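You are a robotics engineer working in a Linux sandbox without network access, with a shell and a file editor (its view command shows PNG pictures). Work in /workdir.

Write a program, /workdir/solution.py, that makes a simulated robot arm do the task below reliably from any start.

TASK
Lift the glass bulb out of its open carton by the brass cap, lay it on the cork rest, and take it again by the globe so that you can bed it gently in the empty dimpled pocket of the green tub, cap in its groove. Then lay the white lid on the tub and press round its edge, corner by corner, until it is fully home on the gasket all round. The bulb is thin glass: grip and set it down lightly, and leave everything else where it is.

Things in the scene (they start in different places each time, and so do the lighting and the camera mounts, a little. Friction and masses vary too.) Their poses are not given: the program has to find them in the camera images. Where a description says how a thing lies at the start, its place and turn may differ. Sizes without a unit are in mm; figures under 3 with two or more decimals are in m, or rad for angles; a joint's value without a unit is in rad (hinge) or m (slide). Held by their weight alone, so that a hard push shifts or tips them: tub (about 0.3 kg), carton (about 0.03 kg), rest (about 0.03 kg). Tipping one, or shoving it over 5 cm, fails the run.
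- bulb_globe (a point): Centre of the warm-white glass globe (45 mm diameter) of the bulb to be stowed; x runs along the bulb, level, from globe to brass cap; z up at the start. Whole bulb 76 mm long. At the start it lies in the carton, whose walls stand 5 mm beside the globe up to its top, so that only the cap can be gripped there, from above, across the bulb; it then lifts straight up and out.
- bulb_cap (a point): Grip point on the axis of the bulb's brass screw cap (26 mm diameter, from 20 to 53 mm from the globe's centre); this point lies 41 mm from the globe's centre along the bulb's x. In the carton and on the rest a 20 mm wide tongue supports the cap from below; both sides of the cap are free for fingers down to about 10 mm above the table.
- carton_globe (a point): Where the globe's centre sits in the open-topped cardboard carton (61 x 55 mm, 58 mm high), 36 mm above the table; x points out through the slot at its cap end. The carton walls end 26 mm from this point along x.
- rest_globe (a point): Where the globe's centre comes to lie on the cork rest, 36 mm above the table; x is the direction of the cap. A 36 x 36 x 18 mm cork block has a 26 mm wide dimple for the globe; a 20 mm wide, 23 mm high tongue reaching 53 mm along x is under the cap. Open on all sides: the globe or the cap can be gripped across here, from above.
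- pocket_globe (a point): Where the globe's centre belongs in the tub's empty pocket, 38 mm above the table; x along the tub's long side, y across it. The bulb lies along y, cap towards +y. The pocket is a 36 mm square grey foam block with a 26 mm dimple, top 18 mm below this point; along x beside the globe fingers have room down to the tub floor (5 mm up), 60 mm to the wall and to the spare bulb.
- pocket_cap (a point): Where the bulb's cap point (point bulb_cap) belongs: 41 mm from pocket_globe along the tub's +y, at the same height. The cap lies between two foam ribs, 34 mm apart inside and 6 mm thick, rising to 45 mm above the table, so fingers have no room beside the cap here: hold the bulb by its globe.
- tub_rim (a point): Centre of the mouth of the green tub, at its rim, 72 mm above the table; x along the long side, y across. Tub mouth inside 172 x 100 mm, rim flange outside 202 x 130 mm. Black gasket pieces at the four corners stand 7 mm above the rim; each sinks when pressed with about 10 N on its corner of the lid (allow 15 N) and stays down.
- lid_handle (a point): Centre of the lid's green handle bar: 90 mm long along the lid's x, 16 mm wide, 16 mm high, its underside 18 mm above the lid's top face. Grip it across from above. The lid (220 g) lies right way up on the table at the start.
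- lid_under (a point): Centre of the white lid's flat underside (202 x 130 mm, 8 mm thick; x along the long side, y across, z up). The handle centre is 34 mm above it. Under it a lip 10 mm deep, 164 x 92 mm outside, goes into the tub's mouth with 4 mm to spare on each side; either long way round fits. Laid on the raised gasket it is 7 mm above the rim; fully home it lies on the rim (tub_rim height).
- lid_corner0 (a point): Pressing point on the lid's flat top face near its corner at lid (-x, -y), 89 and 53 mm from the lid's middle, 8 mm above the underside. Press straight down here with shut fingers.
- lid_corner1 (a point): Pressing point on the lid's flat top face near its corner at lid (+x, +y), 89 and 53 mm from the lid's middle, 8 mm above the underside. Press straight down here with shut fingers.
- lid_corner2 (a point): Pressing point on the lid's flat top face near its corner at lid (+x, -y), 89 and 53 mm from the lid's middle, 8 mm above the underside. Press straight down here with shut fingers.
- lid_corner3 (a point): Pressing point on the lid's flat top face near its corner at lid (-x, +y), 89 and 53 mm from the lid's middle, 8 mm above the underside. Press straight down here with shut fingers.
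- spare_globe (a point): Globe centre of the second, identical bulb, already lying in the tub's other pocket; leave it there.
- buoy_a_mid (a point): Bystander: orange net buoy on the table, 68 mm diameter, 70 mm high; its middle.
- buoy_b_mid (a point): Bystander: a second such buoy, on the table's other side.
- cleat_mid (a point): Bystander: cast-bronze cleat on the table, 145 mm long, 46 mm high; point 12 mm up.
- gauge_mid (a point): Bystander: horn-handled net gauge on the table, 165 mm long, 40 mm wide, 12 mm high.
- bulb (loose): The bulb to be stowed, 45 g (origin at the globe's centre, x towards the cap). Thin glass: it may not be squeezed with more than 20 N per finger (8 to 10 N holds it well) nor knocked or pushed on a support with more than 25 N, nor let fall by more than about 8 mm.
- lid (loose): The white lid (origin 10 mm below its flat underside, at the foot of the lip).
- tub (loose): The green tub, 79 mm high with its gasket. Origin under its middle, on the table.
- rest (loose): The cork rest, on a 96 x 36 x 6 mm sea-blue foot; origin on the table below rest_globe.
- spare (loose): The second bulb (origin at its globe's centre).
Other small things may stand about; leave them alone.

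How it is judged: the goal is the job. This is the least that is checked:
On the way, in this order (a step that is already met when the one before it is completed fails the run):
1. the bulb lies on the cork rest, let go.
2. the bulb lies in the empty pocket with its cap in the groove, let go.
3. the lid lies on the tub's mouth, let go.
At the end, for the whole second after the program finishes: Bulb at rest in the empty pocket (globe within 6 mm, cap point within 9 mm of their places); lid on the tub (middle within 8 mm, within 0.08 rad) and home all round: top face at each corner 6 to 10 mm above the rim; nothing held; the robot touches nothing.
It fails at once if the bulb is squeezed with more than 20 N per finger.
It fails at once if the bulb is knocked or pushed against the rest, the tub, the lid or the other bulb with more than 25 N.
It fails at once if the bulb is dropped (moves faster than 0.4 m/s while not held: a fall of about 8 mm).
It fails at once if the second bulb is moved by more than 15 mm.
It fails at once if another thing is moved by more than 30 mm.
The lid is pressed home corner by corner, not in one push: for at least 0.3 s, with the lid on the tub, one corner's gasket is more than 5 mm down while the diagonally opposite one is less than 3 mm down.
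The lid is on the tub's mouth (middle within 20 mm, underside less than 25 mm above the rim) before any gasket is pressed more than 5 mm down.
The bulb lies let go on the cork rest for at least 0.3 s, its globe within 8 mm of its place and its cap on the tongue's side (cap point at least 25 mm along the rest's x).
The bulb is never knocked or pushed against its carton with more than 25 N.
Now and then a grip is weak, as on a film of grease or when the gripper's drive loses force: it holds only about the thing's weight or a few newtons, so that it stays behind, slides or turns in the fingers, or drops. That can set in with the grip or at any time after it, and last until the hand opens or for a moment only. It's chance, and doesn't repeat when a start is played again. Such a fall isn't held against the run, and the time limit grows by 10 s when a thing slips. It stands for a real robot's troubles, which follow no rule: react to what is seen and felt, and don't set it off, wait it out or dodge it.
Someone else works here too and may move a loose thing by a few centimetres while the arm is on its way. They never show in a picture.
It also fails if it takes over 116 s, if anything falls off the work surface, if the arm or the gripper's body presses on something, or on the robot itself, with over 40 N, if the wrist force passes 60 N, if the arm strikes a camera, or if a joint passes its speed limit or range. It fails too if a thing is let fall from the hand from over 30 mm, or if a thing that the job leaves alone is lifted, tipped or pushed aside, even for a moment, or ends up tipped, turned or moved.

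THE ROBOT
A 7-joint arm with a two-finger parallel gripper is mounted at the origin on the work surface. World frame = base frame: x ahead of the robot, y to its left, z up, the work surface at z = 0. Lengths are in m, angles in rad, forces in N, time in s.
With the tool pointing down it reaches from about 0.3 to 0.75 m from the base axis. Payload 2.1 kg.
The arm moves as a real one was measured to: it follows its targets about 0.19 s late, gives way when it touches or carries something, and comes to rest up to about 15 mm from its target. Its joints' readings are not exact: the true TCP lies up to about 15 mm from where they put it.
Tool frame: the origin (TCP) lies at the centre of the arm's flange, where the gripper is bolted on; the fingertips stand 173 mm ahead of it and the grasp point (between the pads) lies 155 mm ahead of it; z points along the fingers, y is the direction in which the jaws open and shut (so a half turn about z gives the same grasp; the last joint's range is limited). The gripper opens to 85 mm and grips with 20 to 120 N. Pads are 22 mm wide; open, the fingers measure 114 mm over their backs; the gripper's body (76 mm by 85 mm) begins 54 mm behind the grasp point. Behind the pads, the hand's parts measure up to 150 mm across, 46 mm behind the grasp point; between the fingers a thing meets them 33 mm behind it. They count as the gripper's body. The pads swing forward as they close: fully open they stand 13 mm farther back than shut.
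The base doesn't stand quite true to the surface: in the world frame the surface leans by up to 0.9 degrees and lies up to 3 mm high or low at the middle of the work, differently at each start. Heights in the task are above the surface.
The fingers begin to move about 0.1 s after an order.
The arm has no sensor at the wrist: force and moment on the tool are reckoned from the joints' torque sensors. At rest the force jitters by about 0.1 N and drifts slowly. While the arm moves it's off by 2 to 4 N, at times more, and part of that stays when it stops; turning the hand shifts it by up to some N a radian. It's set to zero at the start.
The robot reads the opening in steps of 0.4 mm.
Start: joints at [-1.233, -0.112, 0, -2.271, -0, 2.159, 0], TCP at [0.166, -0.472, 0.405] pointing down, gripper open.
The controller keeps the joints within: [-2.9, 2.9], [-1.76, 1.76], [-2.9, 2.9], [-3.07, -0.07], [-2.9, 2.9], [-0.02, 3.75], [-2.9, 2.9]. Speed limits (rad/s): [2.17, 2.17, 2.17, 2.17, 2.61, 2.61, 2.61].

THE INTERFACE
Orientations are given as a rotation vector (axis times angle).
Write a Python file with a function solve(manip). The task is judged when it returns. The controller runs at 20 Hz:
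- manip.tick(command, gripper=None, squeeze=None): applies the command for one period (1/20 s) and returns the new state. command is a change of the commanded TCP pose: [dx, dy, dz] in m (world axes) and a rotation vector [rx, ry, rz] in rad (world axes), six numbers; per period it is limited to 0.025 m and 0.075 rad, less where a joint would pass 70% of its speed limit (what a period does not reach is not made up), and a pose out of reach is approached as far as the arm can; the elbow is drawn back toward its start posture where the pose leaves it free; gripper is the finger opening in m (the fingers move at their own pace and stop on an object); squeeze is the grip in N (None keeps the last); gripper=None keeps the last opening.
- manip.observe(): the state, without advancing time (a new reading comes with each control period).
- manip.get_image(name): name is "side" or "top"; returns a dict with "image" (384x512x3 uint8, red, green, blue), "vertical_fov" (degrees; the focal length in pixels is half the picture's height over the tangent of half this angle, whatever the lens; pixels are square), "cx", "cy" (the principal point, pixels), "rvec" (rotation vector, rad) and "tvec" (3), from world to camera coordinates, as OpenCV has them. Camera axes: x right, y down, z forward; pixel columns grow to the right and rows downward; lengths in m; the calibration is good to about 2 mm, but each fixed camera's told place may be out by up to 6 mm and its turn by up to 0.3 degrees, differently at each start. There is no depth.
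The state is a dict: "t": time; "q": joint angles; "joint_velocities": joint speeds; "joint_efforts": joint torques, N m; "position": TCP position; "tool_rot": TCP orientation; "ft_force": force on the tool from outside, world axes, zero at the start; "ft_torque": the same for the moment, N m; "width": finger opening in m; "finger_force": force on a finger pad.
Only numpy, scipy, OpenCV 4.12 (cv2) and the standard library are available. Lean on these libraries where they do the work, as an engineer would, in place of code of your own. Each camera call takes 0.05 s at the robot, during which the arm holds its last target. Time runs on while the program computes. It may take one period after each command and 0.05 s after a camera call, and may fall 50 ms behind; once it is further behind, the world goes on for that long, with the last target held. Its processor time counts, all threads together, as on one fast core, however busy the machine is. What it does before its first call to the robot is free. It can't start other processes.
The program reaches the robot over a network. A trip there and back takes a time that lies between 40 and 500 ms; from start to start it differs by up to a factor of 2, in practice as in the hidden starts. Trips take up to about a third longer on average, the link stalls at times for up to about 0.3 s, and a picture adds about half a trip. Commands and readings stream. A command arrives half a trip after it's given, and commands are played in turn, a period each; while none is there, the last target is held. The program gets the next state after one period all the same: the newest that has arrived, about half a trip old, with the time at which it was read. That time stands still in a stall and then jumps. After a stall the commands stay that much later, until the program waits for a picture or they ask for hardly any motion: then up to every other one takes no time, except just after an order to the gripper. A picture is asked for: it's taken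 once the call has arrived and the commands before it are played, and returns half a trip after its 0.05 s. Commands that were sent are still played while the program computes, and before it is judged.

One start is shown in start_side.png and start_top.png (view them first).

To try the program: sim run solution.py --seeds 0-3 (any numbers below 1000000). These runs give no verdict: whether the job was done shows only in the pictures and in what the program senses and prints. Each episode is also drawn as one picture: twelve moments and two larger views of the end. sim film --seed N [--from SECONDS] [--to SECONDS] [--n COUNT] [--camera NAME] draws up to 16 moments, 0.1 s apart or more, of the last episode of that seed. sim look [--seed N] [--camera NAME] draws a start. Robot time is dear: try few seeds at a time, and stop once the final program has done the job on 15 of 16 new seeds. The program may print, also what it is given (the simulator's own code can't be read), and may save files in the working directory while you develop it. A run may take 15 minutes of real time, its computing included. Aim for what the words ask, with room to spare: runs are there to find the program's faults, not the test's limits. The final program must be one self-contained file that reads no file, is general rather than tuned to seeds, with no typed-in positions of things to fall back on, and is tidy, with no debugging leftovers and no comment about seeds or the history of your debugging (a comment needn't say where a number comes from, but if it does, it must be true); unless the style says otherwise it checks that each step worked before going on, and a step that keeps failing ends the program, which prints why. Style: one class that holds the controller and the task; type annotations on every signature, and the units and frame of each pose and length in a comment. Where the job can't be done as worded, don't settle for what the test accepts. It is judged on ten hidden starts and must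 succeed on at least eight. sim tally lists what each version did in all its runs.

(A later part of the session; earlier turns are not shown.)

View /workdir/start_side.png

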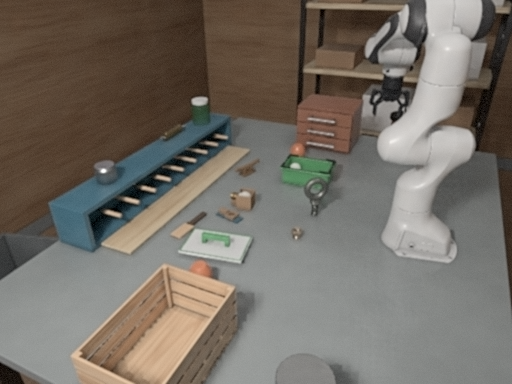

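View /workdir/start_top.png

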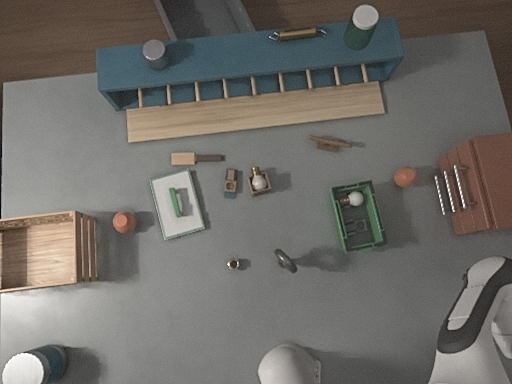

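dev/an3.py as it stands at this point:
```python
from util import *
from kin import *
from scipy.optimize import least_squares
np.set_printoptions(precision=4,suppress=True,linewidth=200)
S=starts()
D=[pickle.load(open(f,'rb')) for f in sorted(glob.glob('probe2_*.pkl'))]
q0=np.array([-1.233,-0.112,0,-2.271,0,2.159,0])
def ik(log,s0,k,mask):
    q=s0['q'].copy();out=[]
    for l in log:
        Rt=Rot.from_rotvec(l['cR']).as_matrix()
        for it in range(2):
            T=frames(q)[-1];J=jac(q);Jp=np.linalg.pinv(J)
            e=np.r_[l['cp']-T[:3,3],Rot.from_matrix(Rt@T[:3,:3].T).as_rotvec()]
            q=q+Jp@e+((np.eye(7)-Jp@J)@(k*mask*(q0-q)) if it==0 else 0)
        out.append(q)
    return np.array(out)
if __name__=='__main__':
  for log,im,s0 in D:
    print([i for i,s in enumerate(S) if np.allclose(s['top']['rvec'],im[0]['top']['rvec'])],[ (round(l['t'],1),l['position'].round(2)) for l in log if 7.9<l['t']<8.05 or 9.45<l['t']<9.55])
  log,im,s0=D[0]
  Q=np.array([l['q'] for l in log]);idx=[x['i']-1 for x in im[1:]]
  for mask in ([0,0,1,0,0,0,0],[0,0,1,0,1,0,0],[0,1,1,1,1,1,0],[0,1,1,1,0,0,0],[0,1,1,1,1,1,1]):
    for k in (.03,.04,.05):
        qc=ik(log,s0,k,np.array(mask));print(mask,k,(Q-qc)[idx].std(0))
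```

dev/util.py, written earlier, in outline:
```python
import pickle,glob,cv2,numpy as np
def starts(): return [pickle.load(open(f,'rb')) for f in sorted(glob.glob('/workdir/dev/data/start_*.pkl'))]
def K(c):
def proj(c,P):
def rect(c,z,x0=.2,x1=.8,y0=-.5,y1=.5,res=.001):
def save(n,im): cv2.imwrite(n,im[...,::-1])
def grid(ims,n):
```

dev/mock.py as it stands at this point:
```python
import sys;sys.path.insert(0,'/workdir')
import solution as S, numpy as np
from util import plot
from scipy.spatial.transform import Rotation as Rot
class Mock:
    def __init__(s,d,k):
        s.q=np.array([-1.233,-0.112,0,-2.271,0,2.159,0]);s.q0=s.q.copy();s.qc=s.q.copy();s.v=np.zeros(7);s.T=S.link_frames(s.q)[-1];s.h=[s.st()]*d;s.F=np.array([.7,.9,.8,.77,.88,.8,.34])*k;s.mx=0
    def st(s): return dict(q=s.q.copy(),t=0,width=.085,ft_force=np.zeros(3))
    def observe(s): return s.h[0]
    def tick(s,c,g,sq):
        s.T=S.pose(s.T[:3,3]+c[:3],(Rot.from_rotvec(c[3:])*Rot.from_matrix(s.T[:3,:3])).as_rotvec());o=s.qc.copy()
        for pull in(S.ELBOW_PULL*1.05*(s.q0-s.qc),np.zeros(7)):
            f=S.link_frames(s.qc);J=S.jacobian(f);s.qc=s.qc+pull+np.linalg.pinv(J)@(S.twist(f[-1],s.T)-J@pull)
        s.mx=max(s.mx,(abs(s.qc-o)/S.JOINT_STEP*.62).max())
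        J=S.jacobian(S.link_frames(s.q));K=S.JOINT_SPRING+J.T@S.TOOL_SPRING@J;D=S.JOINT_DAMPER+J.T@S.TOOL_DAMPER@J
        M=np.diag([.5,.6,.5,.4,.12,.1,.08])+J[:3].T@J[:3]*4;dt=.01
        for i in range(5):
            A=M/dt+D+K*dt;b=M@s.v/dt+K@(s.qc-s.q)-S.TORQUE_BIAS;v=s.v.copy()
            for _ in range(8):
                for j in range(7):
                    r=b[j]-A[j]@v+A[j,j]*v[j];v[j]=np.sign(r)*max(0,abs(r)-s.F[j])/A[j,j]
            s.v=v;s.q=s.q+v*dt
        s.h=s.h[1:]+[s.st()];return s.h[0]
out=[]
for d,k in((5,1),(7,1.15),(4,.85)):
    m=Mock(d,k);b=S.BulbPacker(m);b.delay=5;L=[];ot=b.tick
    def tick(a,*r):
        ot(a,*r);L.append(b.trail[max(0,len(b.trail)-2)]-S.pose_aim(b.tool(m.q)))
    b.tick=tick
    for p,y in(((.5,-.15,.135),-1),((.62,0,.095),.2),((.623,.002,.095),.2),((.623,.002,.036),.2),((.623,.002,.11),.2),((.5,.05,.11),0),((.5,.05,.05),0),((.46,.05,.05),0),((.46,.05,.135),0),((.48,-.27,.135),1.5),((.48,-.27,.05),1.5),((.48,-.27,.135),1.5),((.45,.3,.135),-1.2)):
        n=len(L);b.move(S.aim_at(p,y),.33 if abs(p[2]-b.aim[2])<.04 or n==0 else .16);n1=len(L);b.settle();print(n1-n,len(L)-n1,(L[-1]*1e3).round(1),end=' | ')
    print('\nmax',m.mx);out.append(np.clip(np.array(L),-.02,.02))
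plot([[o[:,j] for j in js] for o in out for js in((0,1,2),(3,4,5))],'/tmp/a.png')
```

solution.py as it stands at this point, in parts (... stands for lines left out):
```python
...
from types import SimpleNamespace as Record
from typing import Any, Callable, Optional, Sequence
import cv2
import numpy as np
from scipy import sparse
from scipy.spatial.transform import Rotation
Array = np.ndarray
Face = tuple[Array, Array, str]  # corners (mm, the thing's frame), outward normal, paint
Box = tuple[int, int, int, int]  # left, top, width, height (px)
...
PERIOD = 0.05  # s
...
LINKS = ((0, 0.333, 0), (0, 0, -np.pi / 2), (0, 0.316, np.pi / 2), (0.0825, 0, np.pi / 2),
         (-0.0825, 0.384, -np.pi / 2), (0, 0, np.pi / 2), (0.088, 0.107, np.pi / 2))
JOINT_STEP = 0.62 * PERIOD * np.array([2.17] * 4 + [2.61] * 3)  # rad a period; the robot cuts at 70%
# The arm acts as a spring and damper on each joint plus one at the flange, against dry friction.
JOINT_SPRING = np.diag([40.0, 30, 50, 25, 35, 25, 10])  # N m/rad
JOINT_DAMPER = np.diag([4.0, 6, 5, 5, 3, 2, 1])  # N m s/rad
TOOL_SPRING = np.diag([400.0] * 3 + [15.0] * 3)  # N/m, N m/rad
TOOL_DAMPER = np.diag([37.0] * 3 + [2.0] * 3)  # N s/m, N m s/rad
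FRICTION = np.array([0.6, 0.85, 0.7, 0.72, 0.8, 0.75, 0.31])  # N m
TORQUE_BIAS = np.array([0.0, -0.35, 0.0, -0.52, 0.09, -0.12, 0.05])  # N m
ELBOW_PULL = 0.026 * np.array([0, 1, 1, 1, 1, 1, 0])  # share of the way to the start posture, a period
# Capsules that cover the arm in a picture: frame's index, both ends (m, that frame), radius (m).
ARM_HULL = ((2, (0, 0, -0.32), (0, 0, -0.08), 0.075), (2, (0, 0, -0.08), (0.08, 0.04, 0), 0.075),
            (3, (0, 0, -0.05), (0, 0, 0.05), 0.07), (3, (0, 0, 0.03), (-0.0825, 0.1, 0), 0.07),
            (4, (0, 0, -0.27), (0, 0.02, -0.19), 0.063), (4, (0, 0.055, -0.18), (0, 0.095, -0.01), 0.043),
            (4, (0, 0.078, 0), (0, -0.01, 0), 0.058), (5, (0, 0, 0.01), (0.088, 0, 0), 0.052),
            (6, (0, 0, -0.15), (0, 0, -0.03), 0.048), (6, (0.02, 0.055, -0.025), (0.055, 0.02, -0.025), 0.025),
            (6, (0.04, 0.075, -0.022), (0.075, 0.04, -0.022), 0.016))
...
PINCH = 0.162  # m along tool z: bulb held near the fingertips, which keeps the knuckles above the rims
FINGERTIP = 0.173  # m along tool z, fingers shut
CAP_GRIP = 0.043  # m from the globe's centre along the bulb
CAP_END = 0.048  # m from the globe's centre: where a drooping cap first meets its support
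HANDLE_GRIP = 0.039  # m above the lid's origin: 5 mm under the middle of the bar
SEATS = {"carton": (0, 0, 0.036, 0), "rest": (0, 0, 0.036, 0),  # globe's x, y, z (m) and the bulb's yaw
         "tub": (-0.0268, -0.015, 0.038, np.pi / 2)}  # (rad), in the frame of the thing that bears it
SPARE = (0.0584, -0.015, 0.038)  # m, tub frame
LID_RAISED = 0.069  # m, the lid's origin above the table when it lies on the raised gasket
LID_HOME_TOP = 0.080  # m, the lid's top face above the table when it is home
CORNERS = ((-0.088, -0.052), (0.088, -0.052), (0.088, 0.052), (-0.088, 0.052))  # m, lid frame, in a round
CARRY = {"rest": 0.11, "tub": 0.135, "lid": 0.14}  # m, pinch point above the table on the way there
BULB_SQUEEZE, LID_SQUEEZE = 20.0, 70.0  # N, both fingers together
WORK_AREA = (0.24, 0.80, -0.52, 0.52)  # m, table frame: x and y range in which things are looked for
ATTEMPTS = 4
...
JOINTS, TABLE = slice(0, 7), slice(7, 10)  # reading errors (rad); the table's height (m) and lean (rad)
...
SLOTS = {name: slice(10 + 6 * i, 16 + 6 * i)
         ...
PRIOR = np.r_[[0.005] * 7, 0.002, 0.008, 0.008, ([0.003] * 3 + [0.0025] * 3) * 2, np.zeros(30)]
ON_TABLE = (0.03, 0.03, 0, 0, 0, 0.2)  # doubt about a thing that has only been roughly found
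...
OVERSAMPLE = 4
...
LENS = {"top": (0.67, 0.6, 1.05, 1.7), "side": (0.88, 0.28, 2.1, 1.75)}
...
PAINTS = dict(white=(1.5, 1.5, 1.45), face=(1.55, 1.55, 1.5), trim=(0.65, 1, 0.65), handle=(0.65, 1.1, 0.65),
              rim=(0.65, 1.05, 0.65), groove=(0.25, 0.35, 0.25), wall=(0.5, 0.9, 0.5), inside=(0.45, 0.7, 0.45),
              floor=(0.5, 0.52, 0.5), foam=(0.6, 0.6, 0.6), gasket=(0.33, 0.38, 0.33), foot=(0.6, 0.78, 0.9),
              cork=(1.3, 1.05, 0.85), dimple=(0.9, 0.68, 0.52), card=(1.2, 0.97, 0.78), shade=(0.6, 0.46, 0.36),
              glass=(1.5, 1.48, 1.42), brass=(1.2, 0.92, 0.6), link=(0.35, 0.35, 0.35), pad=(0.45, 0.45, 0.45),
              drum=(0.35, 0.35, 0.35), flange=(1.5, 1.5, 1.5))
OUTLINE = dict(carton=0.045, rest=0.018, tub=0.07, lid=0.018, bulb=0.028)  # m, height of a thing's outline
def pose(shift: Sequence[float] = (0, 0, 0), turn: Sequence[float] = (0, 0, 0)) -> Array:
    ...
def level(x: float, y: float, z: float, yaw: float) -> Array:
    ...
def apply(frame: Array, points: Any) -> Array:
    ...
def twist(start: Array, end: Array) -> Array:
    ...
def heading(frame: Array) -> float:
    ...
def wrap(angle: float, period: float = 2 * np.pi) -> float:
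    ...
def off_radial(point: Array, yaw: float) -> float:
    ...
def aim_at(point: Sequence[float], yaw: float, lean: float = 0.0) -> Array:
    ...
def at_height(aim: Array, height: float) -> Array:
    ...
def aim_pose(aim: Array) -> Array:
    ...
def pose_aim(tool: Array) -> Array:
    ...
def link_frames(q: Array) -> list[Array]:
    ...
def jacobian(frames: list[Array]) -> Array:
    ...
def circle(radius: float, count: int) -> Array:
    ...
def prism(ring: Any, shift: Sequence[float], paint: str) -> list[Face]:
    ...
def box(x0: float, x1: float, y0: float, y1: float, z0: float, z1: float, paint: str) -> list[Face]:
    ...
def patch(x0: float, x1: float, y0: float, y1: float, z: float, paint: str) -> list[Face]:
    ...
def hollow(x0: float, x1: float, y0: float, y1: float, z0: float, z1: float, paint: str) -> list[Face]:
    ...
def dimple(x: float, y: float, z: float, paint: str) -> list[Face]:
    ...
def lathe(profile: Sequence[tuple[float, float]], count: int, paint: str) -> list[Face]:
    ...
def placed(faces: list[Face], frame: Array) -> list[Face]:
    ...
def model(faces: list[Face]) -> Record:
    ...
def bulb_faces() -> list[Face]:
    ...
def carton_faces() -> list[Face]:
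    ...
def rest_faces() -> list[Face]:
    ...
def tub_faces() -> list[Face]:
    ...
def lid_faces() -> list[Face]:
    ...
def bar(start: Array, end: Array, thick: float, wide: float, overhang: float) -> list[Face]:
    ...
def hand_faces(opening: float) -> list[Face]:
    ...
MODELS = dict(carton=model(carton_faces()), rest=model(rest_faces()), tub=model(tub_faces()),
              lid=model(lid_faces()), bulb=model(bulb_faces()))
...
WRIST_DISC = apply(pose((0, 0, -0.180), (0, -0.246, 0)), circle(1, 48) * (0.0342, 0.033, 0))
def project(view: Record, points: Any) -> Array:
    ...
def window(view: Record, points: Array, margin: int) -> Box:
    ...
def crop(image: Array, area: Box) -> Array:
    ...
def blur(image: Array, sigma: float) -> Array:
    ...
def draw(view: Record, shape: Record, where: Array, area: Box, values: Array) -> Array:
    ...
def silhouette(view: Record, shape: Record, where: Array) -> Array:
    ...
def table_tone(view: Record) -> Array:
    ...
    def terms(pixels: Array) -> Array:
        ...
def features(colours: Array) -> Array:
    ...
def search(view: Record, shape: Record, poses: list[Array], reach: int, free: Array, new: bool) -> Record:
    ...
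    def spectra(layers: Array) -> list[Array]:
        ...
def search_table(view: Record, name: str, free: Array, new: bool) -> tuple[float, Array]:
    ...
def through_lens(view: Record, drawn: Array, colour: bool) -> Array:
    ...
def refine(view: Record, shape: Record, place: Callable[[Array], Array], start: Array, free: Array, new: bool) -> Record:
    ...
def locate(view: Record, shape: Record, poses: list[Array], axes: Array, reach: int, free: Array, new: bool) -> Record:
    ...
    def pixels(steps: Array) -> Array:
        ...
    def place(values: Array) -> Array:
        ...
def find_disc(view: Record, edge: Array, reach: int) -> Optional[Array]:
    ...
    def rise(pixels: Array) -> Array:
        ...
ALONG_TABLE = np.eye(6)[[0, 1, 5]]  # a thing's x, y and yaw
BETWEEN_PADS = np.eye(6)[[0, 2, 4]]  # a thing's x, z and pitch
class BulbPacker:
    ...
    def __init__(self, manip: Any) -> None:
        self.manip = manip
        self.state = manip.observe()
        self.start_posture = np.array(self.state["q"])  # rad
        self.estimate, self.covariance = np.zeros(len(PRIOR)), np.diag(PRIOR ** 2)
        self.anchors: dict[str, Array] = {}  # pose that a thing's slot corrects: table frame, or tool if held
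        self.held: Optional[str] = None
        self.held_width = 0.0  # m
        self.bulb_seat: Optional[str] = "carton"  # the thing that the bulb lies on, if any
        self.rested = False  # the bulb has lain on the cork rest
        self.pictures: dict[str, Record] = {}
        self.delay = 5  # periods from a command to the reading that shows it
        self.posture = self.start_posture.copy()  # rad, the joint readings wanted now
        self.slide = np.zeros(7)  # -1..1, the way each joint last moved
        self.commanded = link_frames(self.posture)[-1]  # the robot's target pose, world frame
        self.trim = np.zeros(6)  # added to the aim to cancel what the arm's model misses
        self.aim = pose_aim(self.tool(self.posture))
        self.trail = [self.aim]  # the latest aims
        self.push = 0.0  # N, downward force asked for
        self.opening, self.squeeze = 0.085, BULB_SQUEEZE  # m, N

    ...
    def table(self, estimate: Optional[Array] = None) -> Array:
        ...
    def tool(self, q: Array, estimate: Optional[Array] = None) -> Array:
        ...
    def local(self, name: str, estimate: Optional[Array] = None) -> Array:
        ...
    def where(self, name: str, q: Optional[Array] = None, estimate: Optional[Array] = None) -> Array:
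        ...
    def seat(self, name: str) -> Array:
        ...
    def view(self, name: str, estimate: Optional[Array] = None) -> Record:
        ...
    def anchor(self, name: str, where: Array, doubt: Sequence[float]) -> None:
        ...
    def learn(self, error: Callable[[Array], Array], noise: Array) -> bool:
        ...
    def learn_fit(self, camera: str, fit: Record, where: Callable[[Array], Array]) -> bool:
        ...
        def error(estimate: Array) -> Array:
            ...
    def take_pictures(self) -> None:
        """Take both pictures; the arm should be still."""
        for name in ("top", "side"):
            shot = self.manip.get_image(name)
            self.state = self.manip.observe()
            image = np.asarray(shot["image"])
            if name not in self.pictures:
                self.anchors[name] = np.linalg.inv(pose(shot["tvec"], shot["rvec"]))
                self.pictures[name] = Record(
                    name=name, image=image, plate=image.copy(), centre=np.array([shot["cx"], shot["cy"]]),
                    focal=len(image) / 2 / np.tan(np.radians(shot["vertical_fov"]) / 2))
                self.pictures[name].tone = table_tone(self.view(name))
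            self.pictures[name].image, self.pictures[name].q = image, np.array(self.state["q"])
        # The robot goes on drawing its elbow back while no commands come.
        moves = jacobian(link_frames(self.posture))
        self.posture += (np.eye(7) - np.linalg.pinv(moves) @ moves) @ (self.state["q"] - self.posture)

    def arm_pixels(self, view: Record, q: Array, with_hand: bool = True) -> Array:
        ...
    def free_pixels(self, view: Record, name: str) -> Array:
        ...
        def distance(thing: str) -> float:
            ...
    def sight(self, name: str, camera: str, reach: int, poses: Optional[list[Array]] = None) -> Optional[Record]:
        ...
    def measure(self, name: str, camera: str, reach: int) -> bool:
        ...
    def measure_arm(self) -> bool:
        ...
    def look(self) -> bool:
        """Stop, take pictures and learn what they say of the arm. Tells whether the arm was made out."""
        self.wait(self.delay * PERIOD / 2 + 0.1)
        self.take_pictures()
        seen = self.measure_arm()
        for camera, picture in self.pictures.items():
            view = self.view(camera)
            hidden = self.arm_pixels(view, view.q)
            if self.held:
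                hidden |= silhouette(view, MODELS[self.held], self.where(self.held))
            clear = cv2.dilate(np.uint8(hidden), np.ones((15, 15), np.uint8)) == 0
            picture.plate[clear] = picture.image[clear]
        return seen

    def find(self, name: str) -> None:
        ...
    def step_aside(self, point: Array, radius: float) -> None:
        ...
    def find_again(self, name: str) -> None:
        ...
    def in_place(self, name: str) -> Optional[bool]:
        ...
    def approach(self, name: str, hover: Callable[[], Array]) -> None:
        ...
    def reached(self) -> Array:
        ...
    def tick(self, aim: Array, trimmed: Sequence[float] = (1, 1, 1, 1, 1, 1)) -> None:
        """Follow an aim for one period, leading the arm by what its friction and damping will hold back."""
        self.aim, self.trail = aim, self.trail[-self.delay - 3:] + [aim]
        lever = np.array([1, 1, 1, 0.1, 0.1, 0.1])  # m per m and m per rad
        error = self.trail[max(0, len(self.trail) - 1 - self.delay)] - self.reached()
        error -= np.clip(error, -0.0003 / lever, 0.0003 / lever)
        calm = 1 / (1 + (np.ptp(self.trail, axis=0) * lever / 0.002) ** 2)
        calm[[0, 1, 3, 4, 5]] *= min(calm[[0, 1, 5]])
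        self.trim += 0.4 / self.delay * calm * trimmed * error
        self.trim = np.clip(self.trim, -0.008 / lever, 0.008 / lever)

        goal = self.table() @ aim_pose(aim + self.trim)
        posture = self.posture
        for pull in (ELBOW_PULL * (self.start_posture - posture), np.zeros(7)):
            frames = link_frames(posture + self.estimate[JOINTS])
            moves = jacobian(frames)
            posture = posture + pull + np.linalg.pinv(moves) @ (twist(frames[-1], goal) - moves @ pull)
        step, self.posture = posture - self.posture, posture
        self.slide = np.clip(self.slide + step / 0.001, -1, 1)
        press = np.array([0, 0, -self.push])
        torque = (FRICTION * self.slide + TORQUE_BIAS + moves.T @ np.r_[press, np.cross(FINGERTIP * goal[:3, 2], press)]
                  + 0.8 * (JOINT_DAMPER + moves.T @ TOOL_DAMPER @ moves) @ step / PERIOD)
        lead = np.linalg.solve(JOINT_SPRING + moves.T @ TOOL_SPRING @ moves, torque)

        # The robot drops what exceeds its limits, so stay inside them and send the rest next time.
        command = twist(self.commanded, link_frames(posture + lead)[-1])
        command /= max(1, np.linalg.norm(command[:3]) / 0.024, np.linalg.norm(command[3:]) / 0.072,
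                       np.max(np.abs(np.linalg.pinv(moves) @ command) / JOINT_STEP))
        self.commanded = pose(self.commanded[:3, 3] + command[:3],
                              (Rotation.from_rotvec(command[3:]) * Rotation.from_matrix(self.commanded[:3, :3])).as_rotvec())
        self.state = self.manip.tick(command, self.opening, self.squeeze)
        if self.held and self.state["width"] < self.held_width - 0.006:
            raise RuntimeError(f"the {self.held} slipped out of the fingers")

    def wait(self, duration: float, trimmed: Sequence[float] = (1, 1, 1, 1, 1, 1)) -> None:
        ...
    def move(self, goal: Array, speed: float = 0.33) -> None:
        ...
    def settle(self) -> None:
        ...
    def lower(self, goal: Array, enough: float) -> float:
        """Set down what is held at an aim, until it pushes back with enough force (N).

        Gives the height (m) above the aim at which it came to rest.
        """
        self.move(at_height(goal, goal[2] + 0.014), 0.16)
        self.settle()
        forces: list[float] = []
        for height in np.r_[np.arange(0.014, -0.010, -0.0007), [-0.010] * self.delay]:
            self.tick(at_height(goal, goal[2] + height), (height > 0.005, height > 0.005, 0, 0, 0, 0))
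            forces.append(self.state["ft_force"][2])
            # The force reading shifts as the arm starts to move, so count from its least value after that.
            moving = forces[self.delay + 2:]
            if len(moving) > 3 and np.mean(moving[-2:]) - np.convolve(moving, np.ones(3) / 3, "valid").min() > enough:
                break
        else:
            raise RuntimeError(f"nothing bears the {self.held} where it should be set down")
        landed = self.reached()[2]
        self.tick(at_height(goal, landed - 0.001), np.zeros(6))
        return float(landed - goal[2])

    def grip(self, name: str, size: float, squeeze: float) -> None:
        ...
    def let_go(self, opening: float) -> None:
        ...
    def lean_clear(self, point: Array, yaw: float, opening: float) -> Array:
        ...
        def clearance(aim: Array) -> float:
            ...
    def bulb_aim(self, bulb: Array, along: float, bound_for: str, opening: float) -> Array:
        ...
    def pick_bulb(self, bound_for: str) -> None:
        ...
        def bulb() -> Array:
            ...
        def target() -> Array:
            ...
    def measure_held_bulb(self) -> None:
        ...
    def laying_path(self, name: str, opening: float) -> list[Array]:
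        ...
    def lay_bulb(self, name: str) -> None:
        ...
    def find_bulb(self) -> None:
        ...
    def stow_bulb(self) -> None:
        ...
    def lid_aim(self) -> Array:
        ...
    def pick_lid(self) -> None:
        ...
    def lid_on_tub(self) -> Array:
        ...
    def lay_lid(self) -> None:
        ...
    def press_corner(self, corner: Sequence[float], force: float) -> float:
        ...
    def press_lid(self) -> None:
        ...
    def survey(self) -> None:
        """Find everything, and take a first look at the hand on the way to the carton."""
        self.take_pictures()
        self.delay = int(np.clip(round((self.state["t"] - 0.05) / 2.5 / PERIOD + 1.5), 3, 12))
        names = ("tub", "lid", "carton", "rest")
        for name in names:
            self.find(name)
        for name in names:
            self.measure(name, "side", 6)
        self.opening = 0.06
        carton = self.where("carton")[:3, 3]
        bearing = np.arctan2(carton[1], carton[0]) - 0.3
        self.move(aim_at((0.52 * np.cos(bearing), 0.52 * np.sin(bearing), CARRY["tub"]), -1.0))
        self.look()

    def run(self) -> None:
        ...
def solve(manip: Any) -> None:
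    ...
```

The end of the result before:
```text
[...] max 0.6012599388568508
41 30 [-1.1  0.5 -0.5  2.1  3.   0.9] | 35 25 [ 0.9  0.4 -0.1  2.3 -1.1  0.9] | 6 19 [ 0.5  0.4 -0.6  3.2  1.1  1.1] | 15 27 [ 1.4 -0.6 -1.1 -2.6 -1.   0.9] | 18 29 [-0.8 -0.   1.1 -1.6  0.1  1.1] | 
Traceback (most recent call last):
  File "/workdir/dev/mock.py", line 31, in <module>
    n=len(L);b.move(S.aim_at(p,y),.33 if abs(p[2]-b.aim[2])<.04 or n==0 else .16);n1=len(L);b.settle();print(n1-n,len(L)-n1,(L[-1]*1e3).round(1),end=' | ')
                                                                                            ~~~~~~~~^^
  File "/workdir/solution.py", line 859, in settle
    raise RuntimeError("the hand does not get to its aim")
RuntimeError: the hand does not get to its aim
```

```bash
cd /workdir/dev; wc -l ../solution.py; sed -i 's/n1=len(L);b.settle()/n1=len(L);b.wait(1.2)/; s/b.trail\[max(0,len(b.trail)-2)\]/b.trail[max(0,len(b.trail)-1)]/' mock.py; OMP_NUM_THREADS=1 python3 mock.py >/dev/null
```

View /tmp/a.png

```text
1099 ../solution.py
```

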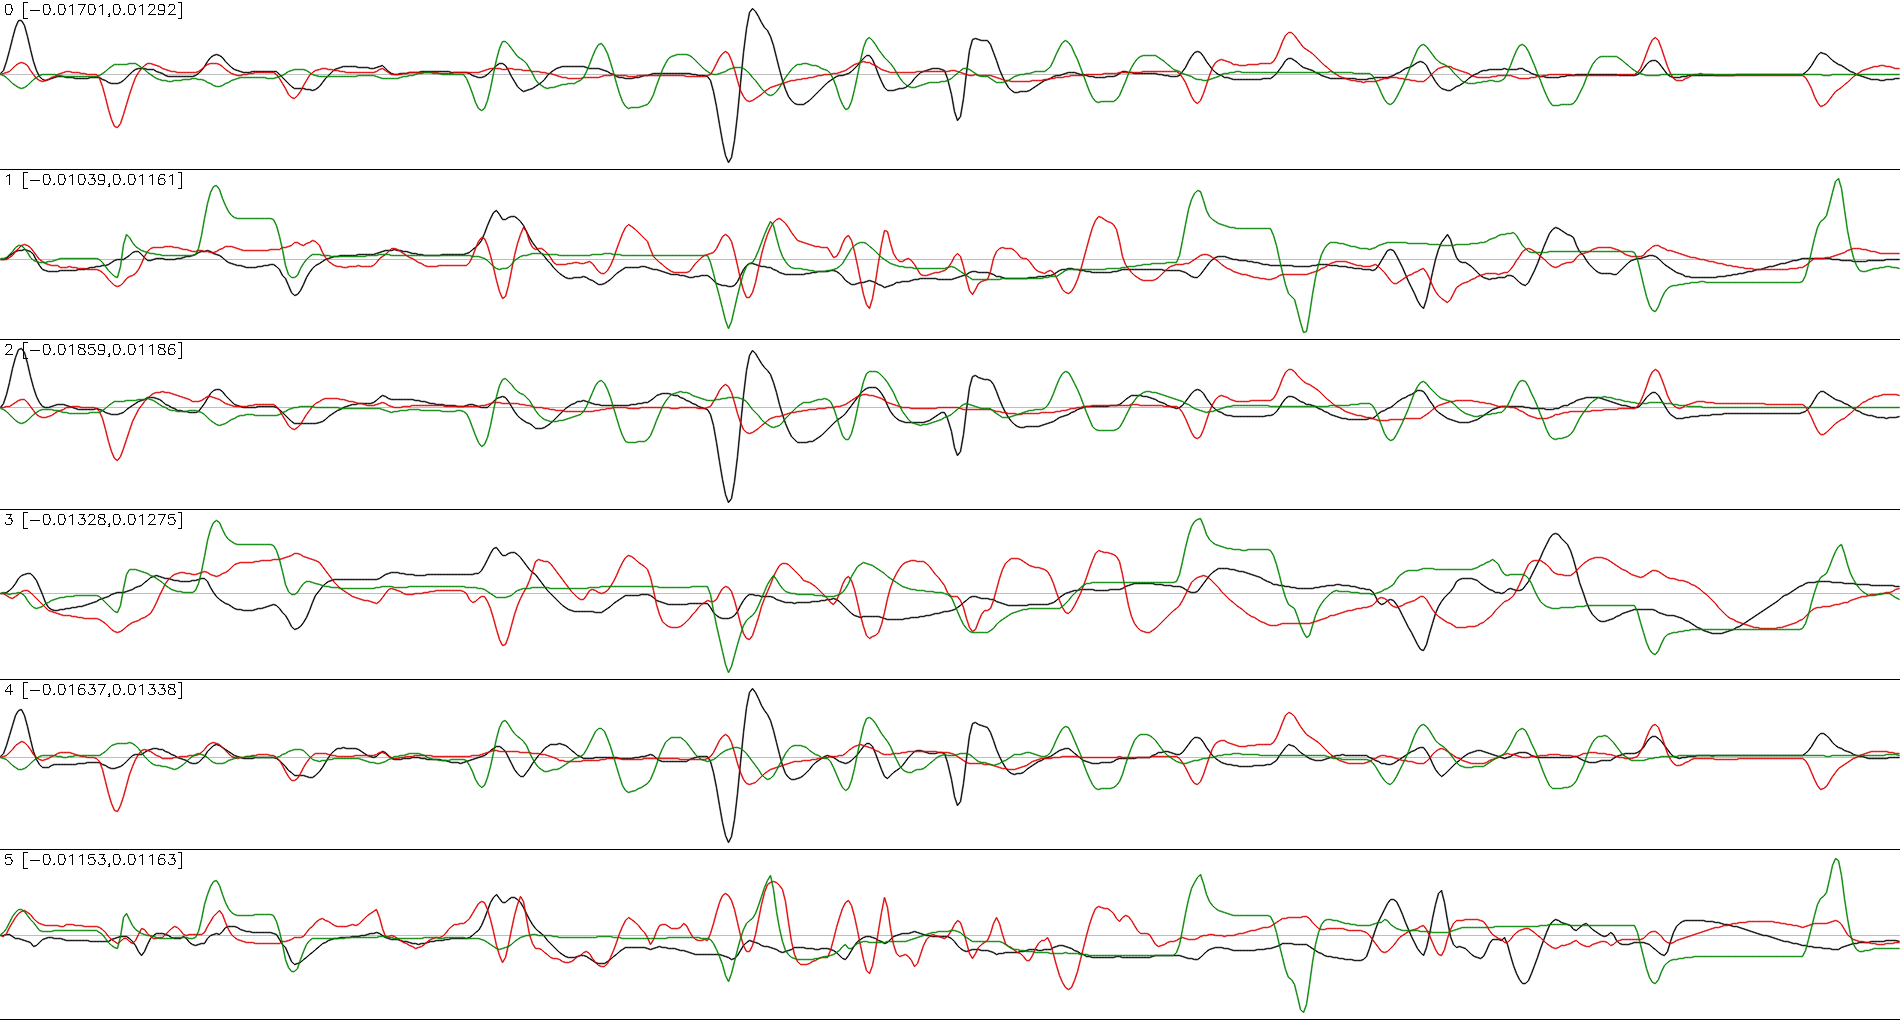

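```bash
cd /workdir/dev; cat > an7.py <<'E'
from an3 import *
from scipy.interpolate import interp1d
from scipy.signal import savgol_filter as sg
Kq=np.array([40,30,50,25,35,25,10.]);Dq=np.array([4,6,5,5,3,2,1.]);Kx=np.repeat([400,15.],3);Dx=np.repeat([37,2.],3)
R=[]
for log,im,s0 in D:
    t=np.array([l['t'] for l in log]);Q=np.array([l['q'] for l in log]);V=np.array([l['joint_velocities'] for l in log])
    cp=np.array([l['cp'] for l in log]);cR=Rot.from_rotvec([l['cR'] for l in log]);p=np.array([l['position'] for l in log]);Rm=Rot.from_rotvec([l['tool_rot'] for l in log])
    dt=np.diff(t,prepend=0);bad=np.convolve((dt>.09)|(dt<.02),np.ones(7),'full')[:len(t)]>0
    Vs=sg(V,3,1,axis=0);A=sg(V,5,2,deriv=1,delta=.05,axis=0)
    ok=np.where(~bad&(np.arange(len(t))>15)&(np.array([l['tag'] for l in log])=='cal')&(np.abs(Vs).max(1)>.05))[0]
    J=np.array([jac(q) for q in Q[ok]]);n=np.linalg.svd(J)[2][:,-1]
    E=np.array([np.c_[cp[ok-k]-p[ok],(cR[ok-k]*Rm[ok].inv()).as_rotvec()] for k in range(14)])
    seg=np.searchsorted([x['i'] for x in im],ok,'right')-1
    R.append((J,np.linalg.pinv(J),n,Vs[ok],A[ok],E,seg))
def res(x,dl=None):
    out=[];F=x[:7];B=x[7:14];Dv=x[14:21];M=x[21:28];m=x[28];dx=x[29];dls=x[30:].reshape(4,-1)
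    for (J,Jp,n,V,A,E,seg),d in zip(R,dls):
        d=np.clip(d[seg],0,12.9);k=d.astype(int);f=(d-k)[:,None];i=np.arange(len(d));e=E[k,i]*(1-f)+E[k+1,i]*f
        JT=J.transpose(0,2,1);Kp=JT@(Kx[:,None]*J)+np.diag(Kq);mv=lambda a,b:(a@b[...,None])[...,0]
        r=mv(Kp@Jp,e)-(F*np.sign(V)+B+Dv*V+M*A+m*mv(JT[:,:,:3]@J[:,:3],A)+dx*mv(JT@(Dx[:,None]*J),V))
        w=np.abs(V)>.02;tn=Kq*n*w;r=r*w;r-=tn*((r*tn).sum(1)/((tn*tn).sum(1)+20))[:,None];out.append(r)
    return np.vstack(out)
x0=np.r_[.7,.9,.8,.77,.88,.8,.34,0,-.35,0,-.52,.09,-.12,.05,Dq,np.ones(7)*.2,3,1,[5]*(4*13)]
r=least_squares(lambda x:res(x).ravel(),x0,loss='soft_l1',f_scale=.15,x_scale=np.maximum(np.abs(x0),.3),max_nfev=25);x=r.x
print(x[:28].reshape(4,7),x[28:30]);print(x[30:].reshape(4,-1).round(1));e=res(x);print(e.std(0))
for log,im,s0 in D: print(im[0]['s']['t'],np.diff([l['t'] for l in log])[[x['i']-1 for x in im[1:-1]]].round(2))
E
OMP_NUM_THREADS=1 python3 an7.py; sed -n '1,5p;500,520p' ../solution.py
```

```text
[[ 0.6454  1.0428  0.959   0.7414  0.9817  0.7523  0.303 ]
 [ 0.2219 -0.2768 -0.3311 -0.5707  0.1319 -0.1321  0.0423]
 [ 3.8479  6.985   2.7055  5.0856  2.6749  1.4099  1.1553]
 [ 0.9214  0.6068 -0.0923  0.0064 -0.1076  0.0089 -0.0356]] [2.9181 0.7436]
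[[5.4 8.7 5.3 5.7 5.5 5.6 5.6 5.5 5.5 5.4 5.4 5.5 5.5]
 [5.8 5.8 5.7 5.9 5.8 6.1 5.8 5.8 5.8 5.9 5.7 5.9 5.8]
 [5.1 5.  6.6 5.3 5.2 5.3 4.9 5.1 5.  5.1 5.2 5.  5.2]
 [6.3 6.3 6.4 6.6 6.5 6.5 6.6 6.4 6.2 6.4 7.9 6.3 6.4]]
[0.2133 0.2851 0.163  0.3064 0.1331 0.0836 0.1106]
0.5333 [0.68 0.84 0.69 0.68 0.69 0.68 0.68 0.68 0.68 0.68 0.67 0.68]
0.5917 [0.72 0.74 0.73 0.74 0.73 0.72 0.73 0.73 0.73 0.73 0.72 0.73]
0.4833 [0.73 0.62 0.66 0.62 0.62 0.64 0.62 0.62 0.62 0.62 0.63 0.62]
0.7417 [0.81 0.81 0.81 0.81 0.79 0.95 0.81 0.82 0.89 0.82 0.9  0.82]
"""Stow a glass bulb in a tub by way of a cork rest, then press the tub's lid home.

Things are found by drawing simple models of them and comparing these with the pictures. One Kalman
filter holds their poses together with the errors of the joint readings, of the cameras' told poses
and of the table's plane, so that the hand and the things are known in one frame.

    Gives the pose, the search's score, the share explained, and the fit as a measurement: pixels of some
    of the shape's points, the matrix that turns their errors into half pixels along the axes, and its noise.
    """
    match = search(view, shape, poses, reach, free, new)
    points = shape.points[::7]

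    def pixels(steps: Array) -> Array:
        return project(view, apply(poses[match.index] @ pose(steps[:3], steps[3:]), points)).ravel()

    rates = np.array([pixels(0.001 * axis) - pixels(np.zeros(6)) for axis in axes]).T / 0.001
    unit = 0.5 / np.sqrt(2 * (rates ** 2).mean(0))
    to_values = np.linalg.pinv(rates * unit)

    def place(values: Array) -> Array:
        steps = (values * unit) @ axes
        return poses[match.index] @ pose(steps[:3], steps[3:])

    start = np.r_[np.linalg.lstsq((rates * unit)[:, :2], np.tile(match.shift, len(points)), rcond=None)[0], 0]
    fit = refine(view, shape, place, start, free, new)
    return Record(pose=place(fit.values), score=match.score, explained=fit.explained, points=points,
```

```bash
cd /workdir; python3 - <<'E'
s=open('solution.py').read()
s=s.replace("FRICTION = np.array([0.6, 0.85, 0.7, 0.72, 0.8, 0.75, 0.31])  # N m","JOINT_INERTIA = np.diag([0.7, 0.55, 0.1, 0.03, 0, 0, 0])  # kg m^2\nTOOL_MASS = np.diag([2.8] * 3 + [0.0] * 3)  # kg\nFRICTION = np.array([0.6, 0.88, 0.75, 0.7, 0.82, 0.73, 0.29])  # N m")
s=s.replace("""        step, self.posture = posture - self.posture, posture
        self.slide = np.clip(self.slide + step / 0.001, -1, 1)
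""","""        speeds = (posture - self.posture) / PERIOD
        speeding_up = (speeds - self.speeds) / PERIOD
        self.posture, self.speeds = posture, speeds
        self.slide = np.clip(self.slide + speeds * PERIOD / 0.001, -1, 1)
""")
s=s.replace("""+ 0.8 * (JOINT_DAMPER + moves.T @ TOOL_DAMPER @ moves) @ step / PERIOD)""","""+ 0.8 * (JOINT_DAMPER + moves.T @ TOOL_DAMPER @ moves) @ speeds
                  + 0.8 * (JOINT_INERTIA + moves.T @ TOOL_MASS @ moves) @ speeding_up)""")
s=s.replace("        self.slide = np.zeros(7)","        self.speeds = np.zeros(7)  # rad/s, the joint speeds wanted now\n        self.slide = np.zeros(7)")
s=s.replace("        self.delay = 5  # periods from a command to the reading that shows it\n","        self.delay = 14  # periods from a command to the reading that shows it; timed with each pair of pictures\n")
s=s.replace("""        self.delay = int(np.clip(round((self.state["t"] - 0.05) / 2.5 / PERIOD + 1.5), 3, 12))\n""","")
s=s.replace('''        for name in ("top", "side"):
            shot = self.manip.get_image(name)
            self.state = self.manip.observe()
''','''        for name in ("top", "side"):
            asked = self.state["t"]
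            shot = self.manip.get_image(name)
            self.state = self.manip.observe()
            if name == "side":  # a picture takes a period and one and a half trips; the arm itself adds a little
                self.delay = min(self.delay, round((self.state["t"] - asked - PERIOD) / 1.5 / PERIOD + 3.3))
''')
s=s.replace("        self.tick(at_height(goal, landed - 0.001), np.zeros(6))\n","        for height in np.linspace(self.aim[2], landed - 0.001, 4)[1:]:\n            self.tick(at_height(goal, height), np.zeros(6))\n")
s=s.replace("self.wait(self.delay * PERIOD / 2 + 0.1)","self.wait(0.25)")
open('solution.py','w').write(s)
s=open('dev/mock.py').read()
s=s.replace("M=np.diag([.5,.6,.5,.4,.12,.1,.08])+J[:3].T@J[:3]*4","M=np.diag([.8,.6,.15,.08,.03,.03,.02])+J[:3].T@J[:3]*2.9;D=D*.9").replace("((5,1),(7,1.15),(4,.85))","((6,1),(8,1.15),(5,.85))").replace("b.delay=5","b.delay=7").replace("n1=len(L);b.wait(1.2)","n1=len(L);b.settle()")
open('dev/mock.py','w').write(s)
E
cd dev;  OMP_NUM_THREADS=1 python3 mock.py
```

View /tmp/a.png

```text
41 8 [ 0.4  0.7  0.6  1.2 -1.3  2. ] | 35 7 [-0.3  0.6 -0.  -0.4  0.1  1.7] | 6 7 [-0.   0.2  0.1  0.3 -0.2  1.4] | 15 7 [-0.6 -0.3  0.7 -1.   0.   1.2] | 18 7 [ 0.7 -0.  -1.  -0.2  0.5  1.5] | 16 19 [-0.7  0.1  0.9 -0.5 -0.5  1.2] | 15 17 [-0.9 -0.2 -0.8 -1.7  1.7 -1.7] | 9 7 [ 1.  -0.1 -1.2 -1.5 -0.6 -1.7] | 20 7 [-0.9  0.1 -1.6 -0.3  2.   0.9] | 40 19 [-0.6 -0.   0.4 -0.1 -0.9 -2.1] | 20 7 [ 0.2 -0.8  1.5 -3.  -0.6  0.7] | 20 7 [-0.   0.2 -1.2  1.2  0.6 -1.6] | 65 15 [ 0.2  1.3  0.3  0.6 -0.   1.5] | 
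max 0.5994396414554427
41 11 [ 0.6  0.5  0.1  2.5 -2.8  3.8] | 35 8 [0.3 1.  1.  0.9 1.7 2.7] | 6 7 [0.2 0.7 0.7 1.7 1.9 2.4] | 15 7 [ 0.3 -0.1  0.3 -0.1 -2.2  2. ] | 18 7 [-0.3  0.  -0.5  0.6  3.1  2.5] | 16 24 [ 0.1  0.4  0.1  1.  -3.   2.4] | 15 19 [-1.5 -0.7 -0.4 -4.5  0.5  0.6] | 9 7 [ 0.2  0.3 -1.  -0.3 -2.  -3.4] | 20 7 [-0.7  0.3 -1.1  2.3  4.6  2.6] | 40 23 [-0.1 -0.7 -0.   1.7 -4.  -4.8] | 20 7 [-0.1 -0.9  0.9 -4.5  0.   3.6] | 20 8 [ 0.1 -0.1 -0.3  4.5  2.7 -0.8] | 65 20 [0.  1.6 0.  2.9 0.3 5.7] | 
max 0.6002312173004025
41 7 [-0.   0.5  1.1 -1.8 -1.1  1.2] | 35 7 [-1.6  0.4 -1.1 -1.5  1.3  0.7] | 6 7 [-0.8 -0.  -0.6 -1.   0.5  0.5] | 15 16 [ 0.9 -0.1 -0.8 -0.9  1.4  0.5] | 18 11 [ 1.   0.  -1.8 -1.3 -1.8  0.5] | 16 17 [-1.8  0.2  1.4 -2.4  1.7 -0.1] | 15 16 [ 0.2  0.3 -1.5  0.4 -0.3 -0.8] | 9 18 [-1.3 -0.2  0.5 -2.2  1.7  0. ] | 20 7 [-0.   0.1 -1.6 -1.8 -0.4 -0.8] | 40 17 [-0.8  0.2  0.4 -2.3 -0.5 -0.8] | 20 11 [-0.3 -0.5  1.7  1.4 -0.  -0.4] | 20 18 [-0.5  0.9  0.8 -0.1 -1.4 -1.2] | 65 7 [ 1.  -0.8 -0.1 -2.  -0.4  2.6] | 
max 0.6017794622706294
```

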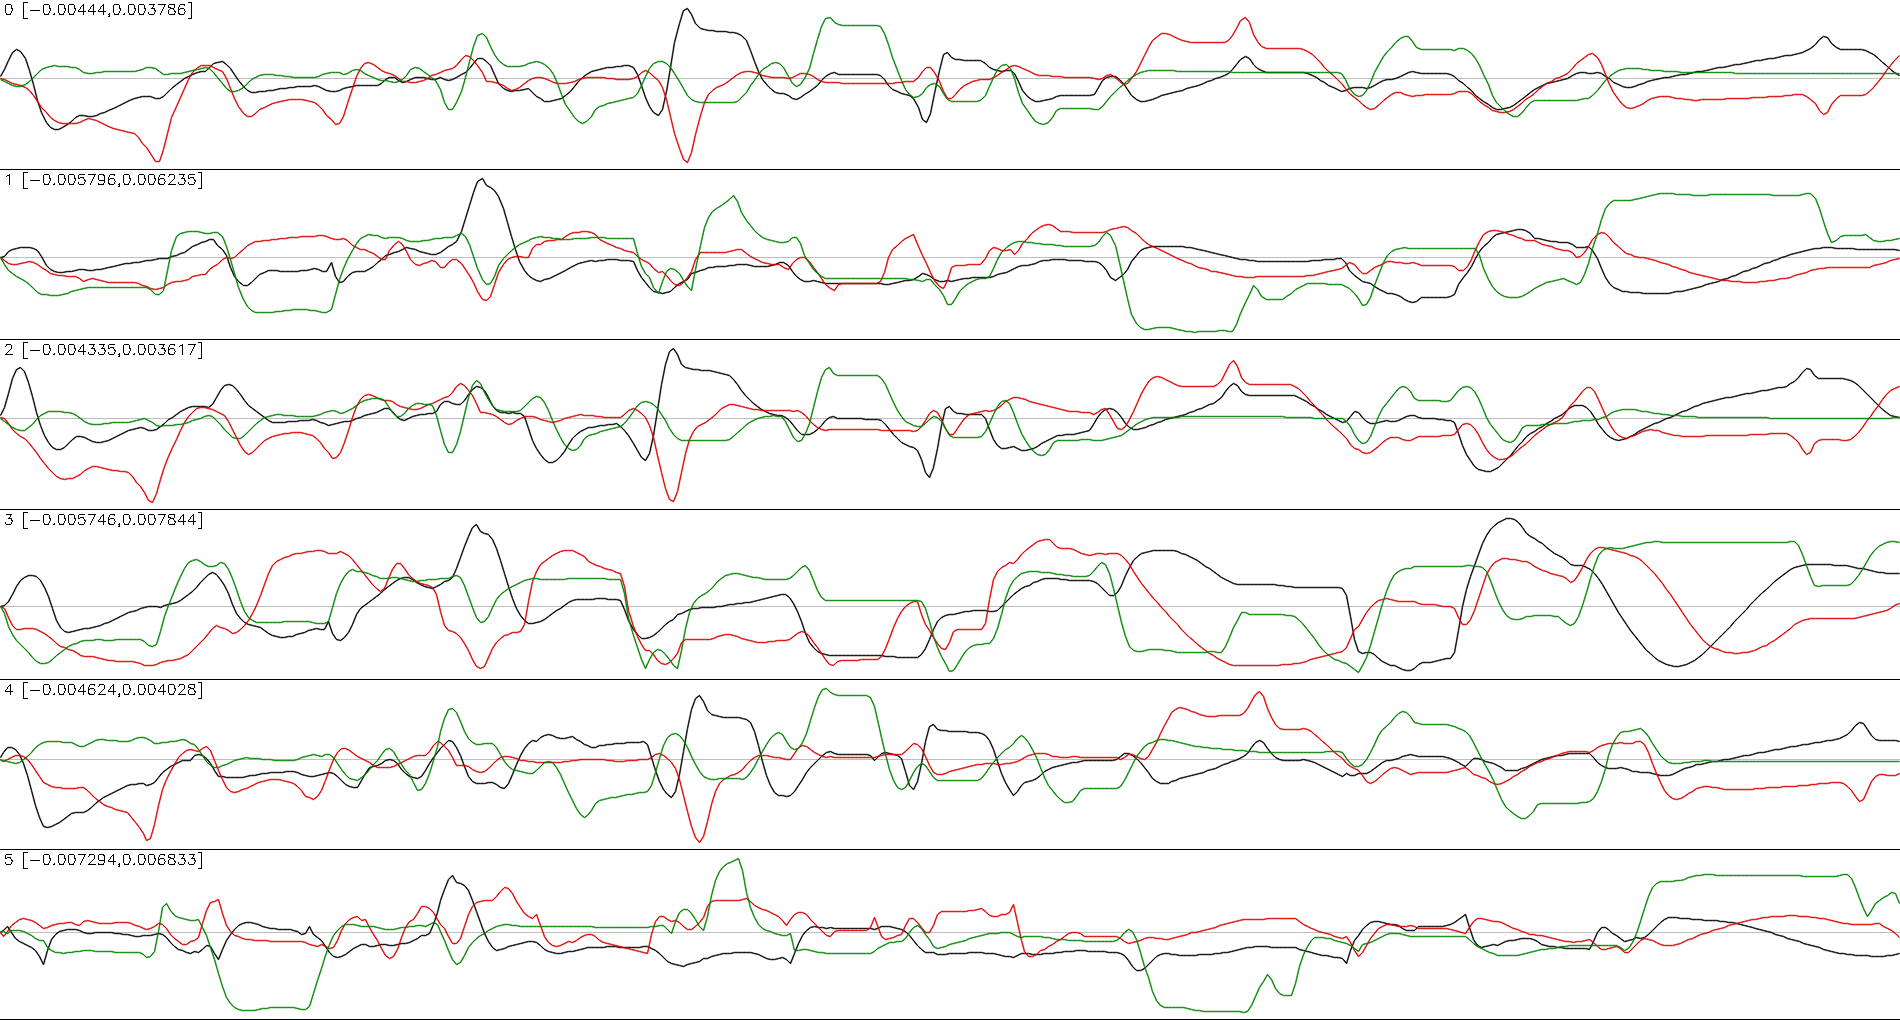

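```bash
cd /workdir; mkdir -p dev/logs; cat > dev/hooks.py <<'E'

import pickle as _pk, time as _tm, traceback as _tb, sys as _sys
_L=dict(ticks=[],pics=[],ev=[])
class _M:
    def __init__(s,m): s.m=m; s.b=None
    def observe(s): return s.m.observe()
    def get_image(s,n):
        r=s.m.get_image(n); _L['pics'].append(dict(name=n,shot=r,s=s.m.observe(),i=len(_L['ticks']))); return r
    def tick(s,c,g=None,q=None):
        r=s.m.tick(c,g,q); b=s.b
        f=_sys._getframe(2); names=[]
        while f and len(names)<3: names.append(f.f_code.co_name); f=f.f_back
        _L['ticks'].append(dict(s=r,c=c,g=g,aim=b.aim.copy(),trim=b.trim.copy(),est=b.estimate.copy(),push=b.push,fn='<'.join(names),held=b.held)); return r
def _wrap(name,fmt):
    old=getattr(BulbPacker,name)
    def new(self,*a,**k):
        snap=dict(est=self.estimate.copy(),cov=self.covariance.copy(),anchors=dict(self.anchors),held=self.held,npics=len(_L['pics']),state=self.state,plates={c:p.plate.copy() for c,p in self.pictures.items()} if name=='sight' and self.held==a[0] else None)
        r=old(self,*a,**k); _L['ev'].append((self.state['t'],name,fmt(self,a,r),snap)); return r
    setattr(BulbPacker,name,new)
_wrap('sight',lambda b,a,r:(a[0],a[1],r and '%.2f %.2f mv%.1f'%(r.score,r.explained,r.moved),r and r.pose))
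_wrap('learn',lambda b,a,r:(r,))
def solve(manip):
    m=_M(manip); b=BulbPacker(m); m.b=b
    try: b.run()
    except Exception: print(_tb.format_exc()[-700:])
    finally:
        _L['end']=dict(est=b.estimate,anchors=b.anchors,cov=b.covariance,delay=b.delay)
        n='%d'%(abs(_L['pics'][0]['shot']['rvec'][0])*1e5%1e4); print('log',n)
        _pk.dump(_L,open('/workdir/dev/logs/%s.pkl'%n,'wb'))
E
cat > dev/go.sh <<'E'
cd /workdir; cat solution.py dev/hooks.py > dev/traced.py; sim run dev/traced.py --seeds $1
E
cat > dev/show.py <<'E'
import sys;sys.path.insert(0,'/workdir')
import solution as S, numpy as np, pickle, cv2
from util import plot,save,grid
np.set_printoptions(precision=1,suppress=True,linewidth=220)
L=pickle.load(open('/workdir/dev/logs/%s.pkl'%sys.argv[1],'rb'));T=L['ticks']
b=S.BulbPacker.__new__(S.BulbPacker)
def reached(k): b.estimate=k['est'];return S.pose_aim(b.tool(k['s']['q']))
if len(sys.argv)>3:
    for i,k in enumerate(T):
        if float(sys.argv[2])<=k['s']['t']<=float(sys.argv[3]) and i%(int(sys.argv[4]) if len(sys.argv)>4 else 1)==0: print('%.2f'%k['s']['t'],k['fn'][:22].ljust(22),k['aim'][:3]*1e3,(reached(k)-k['aim'])*1e3,k['s']['ft_force'],'w%.1f f%.1f p%.0f'%(k['s']['width']*1e3,k['s']['finger_force'],k['push']))
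else:
    ev=[(t,n+' '+' '.join(map(str,v[:3]))) for t,n,v,_ in L['ev'] if n!='learn' or not v[0]]
    for i,k in enumerate(T):
        if i+1==len(T) or T[i+1]['fn']!=k['fn']: ev.append((k['s']['t']-.001,'   '+k['fn']+' %s e%s w%.1f f%.1f'%(k['aim'][:3]*1e3,(reached(k)-k['aim'])[[0,1,2,5]]*1e3,k['s']['width']*1e3,k['s']['finger_force'])))
    for t,s in sorted(ev,key=lambda e:e[0]): print('%.1f'%t,s)
    print(L['end']['delay'],L['end']['est'][:22]*1e3)
E
time bash dev/go.sh 0
```

```text
seed 0: ran (25.67 s, 0.77 s of it while the program computed)
  peaks (forces smoothed over 0.04 s; joint_speed as a share of its limit): {'wrist_N': 4.46, 'joint_speed': 0.52}
  printed:
    14.1 s: the bulb met the rest +1.0 mm from the expected height
    24.1 s: the bulb met the tub +7.3 mm from the expected height
    Traceback (most recent call last):
      File "/workdir/dev/traced.py", line 1132, in solve
        try: b.run()
             ~~~~~^^
      File "/workdir/dev/traced.py", line 1100, in run
        self.stow_bulb()
        ~~~~~~~~~~~~~~^^
      File "/workdir/dev/traced.py", line 1025, in stow_bulb
        self.lay_bulb("tub")
        ~~~~~~~~~~~~~^^^^^^^
      File "/workdir/dev/traced.py", line 1001, in lay_bulb
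        raise RuntimeError(f"the bulb does not go down onto its seat on the {name}")
    RuntimeError: the bulb does not go down onto its seat on the tub
    
    log 2484
seed 0 drawn, picture: /workdir/pics/film_22_0.png
1 run

real	1m5.267s
user	0m0.056s
sys	0m0.009s
```

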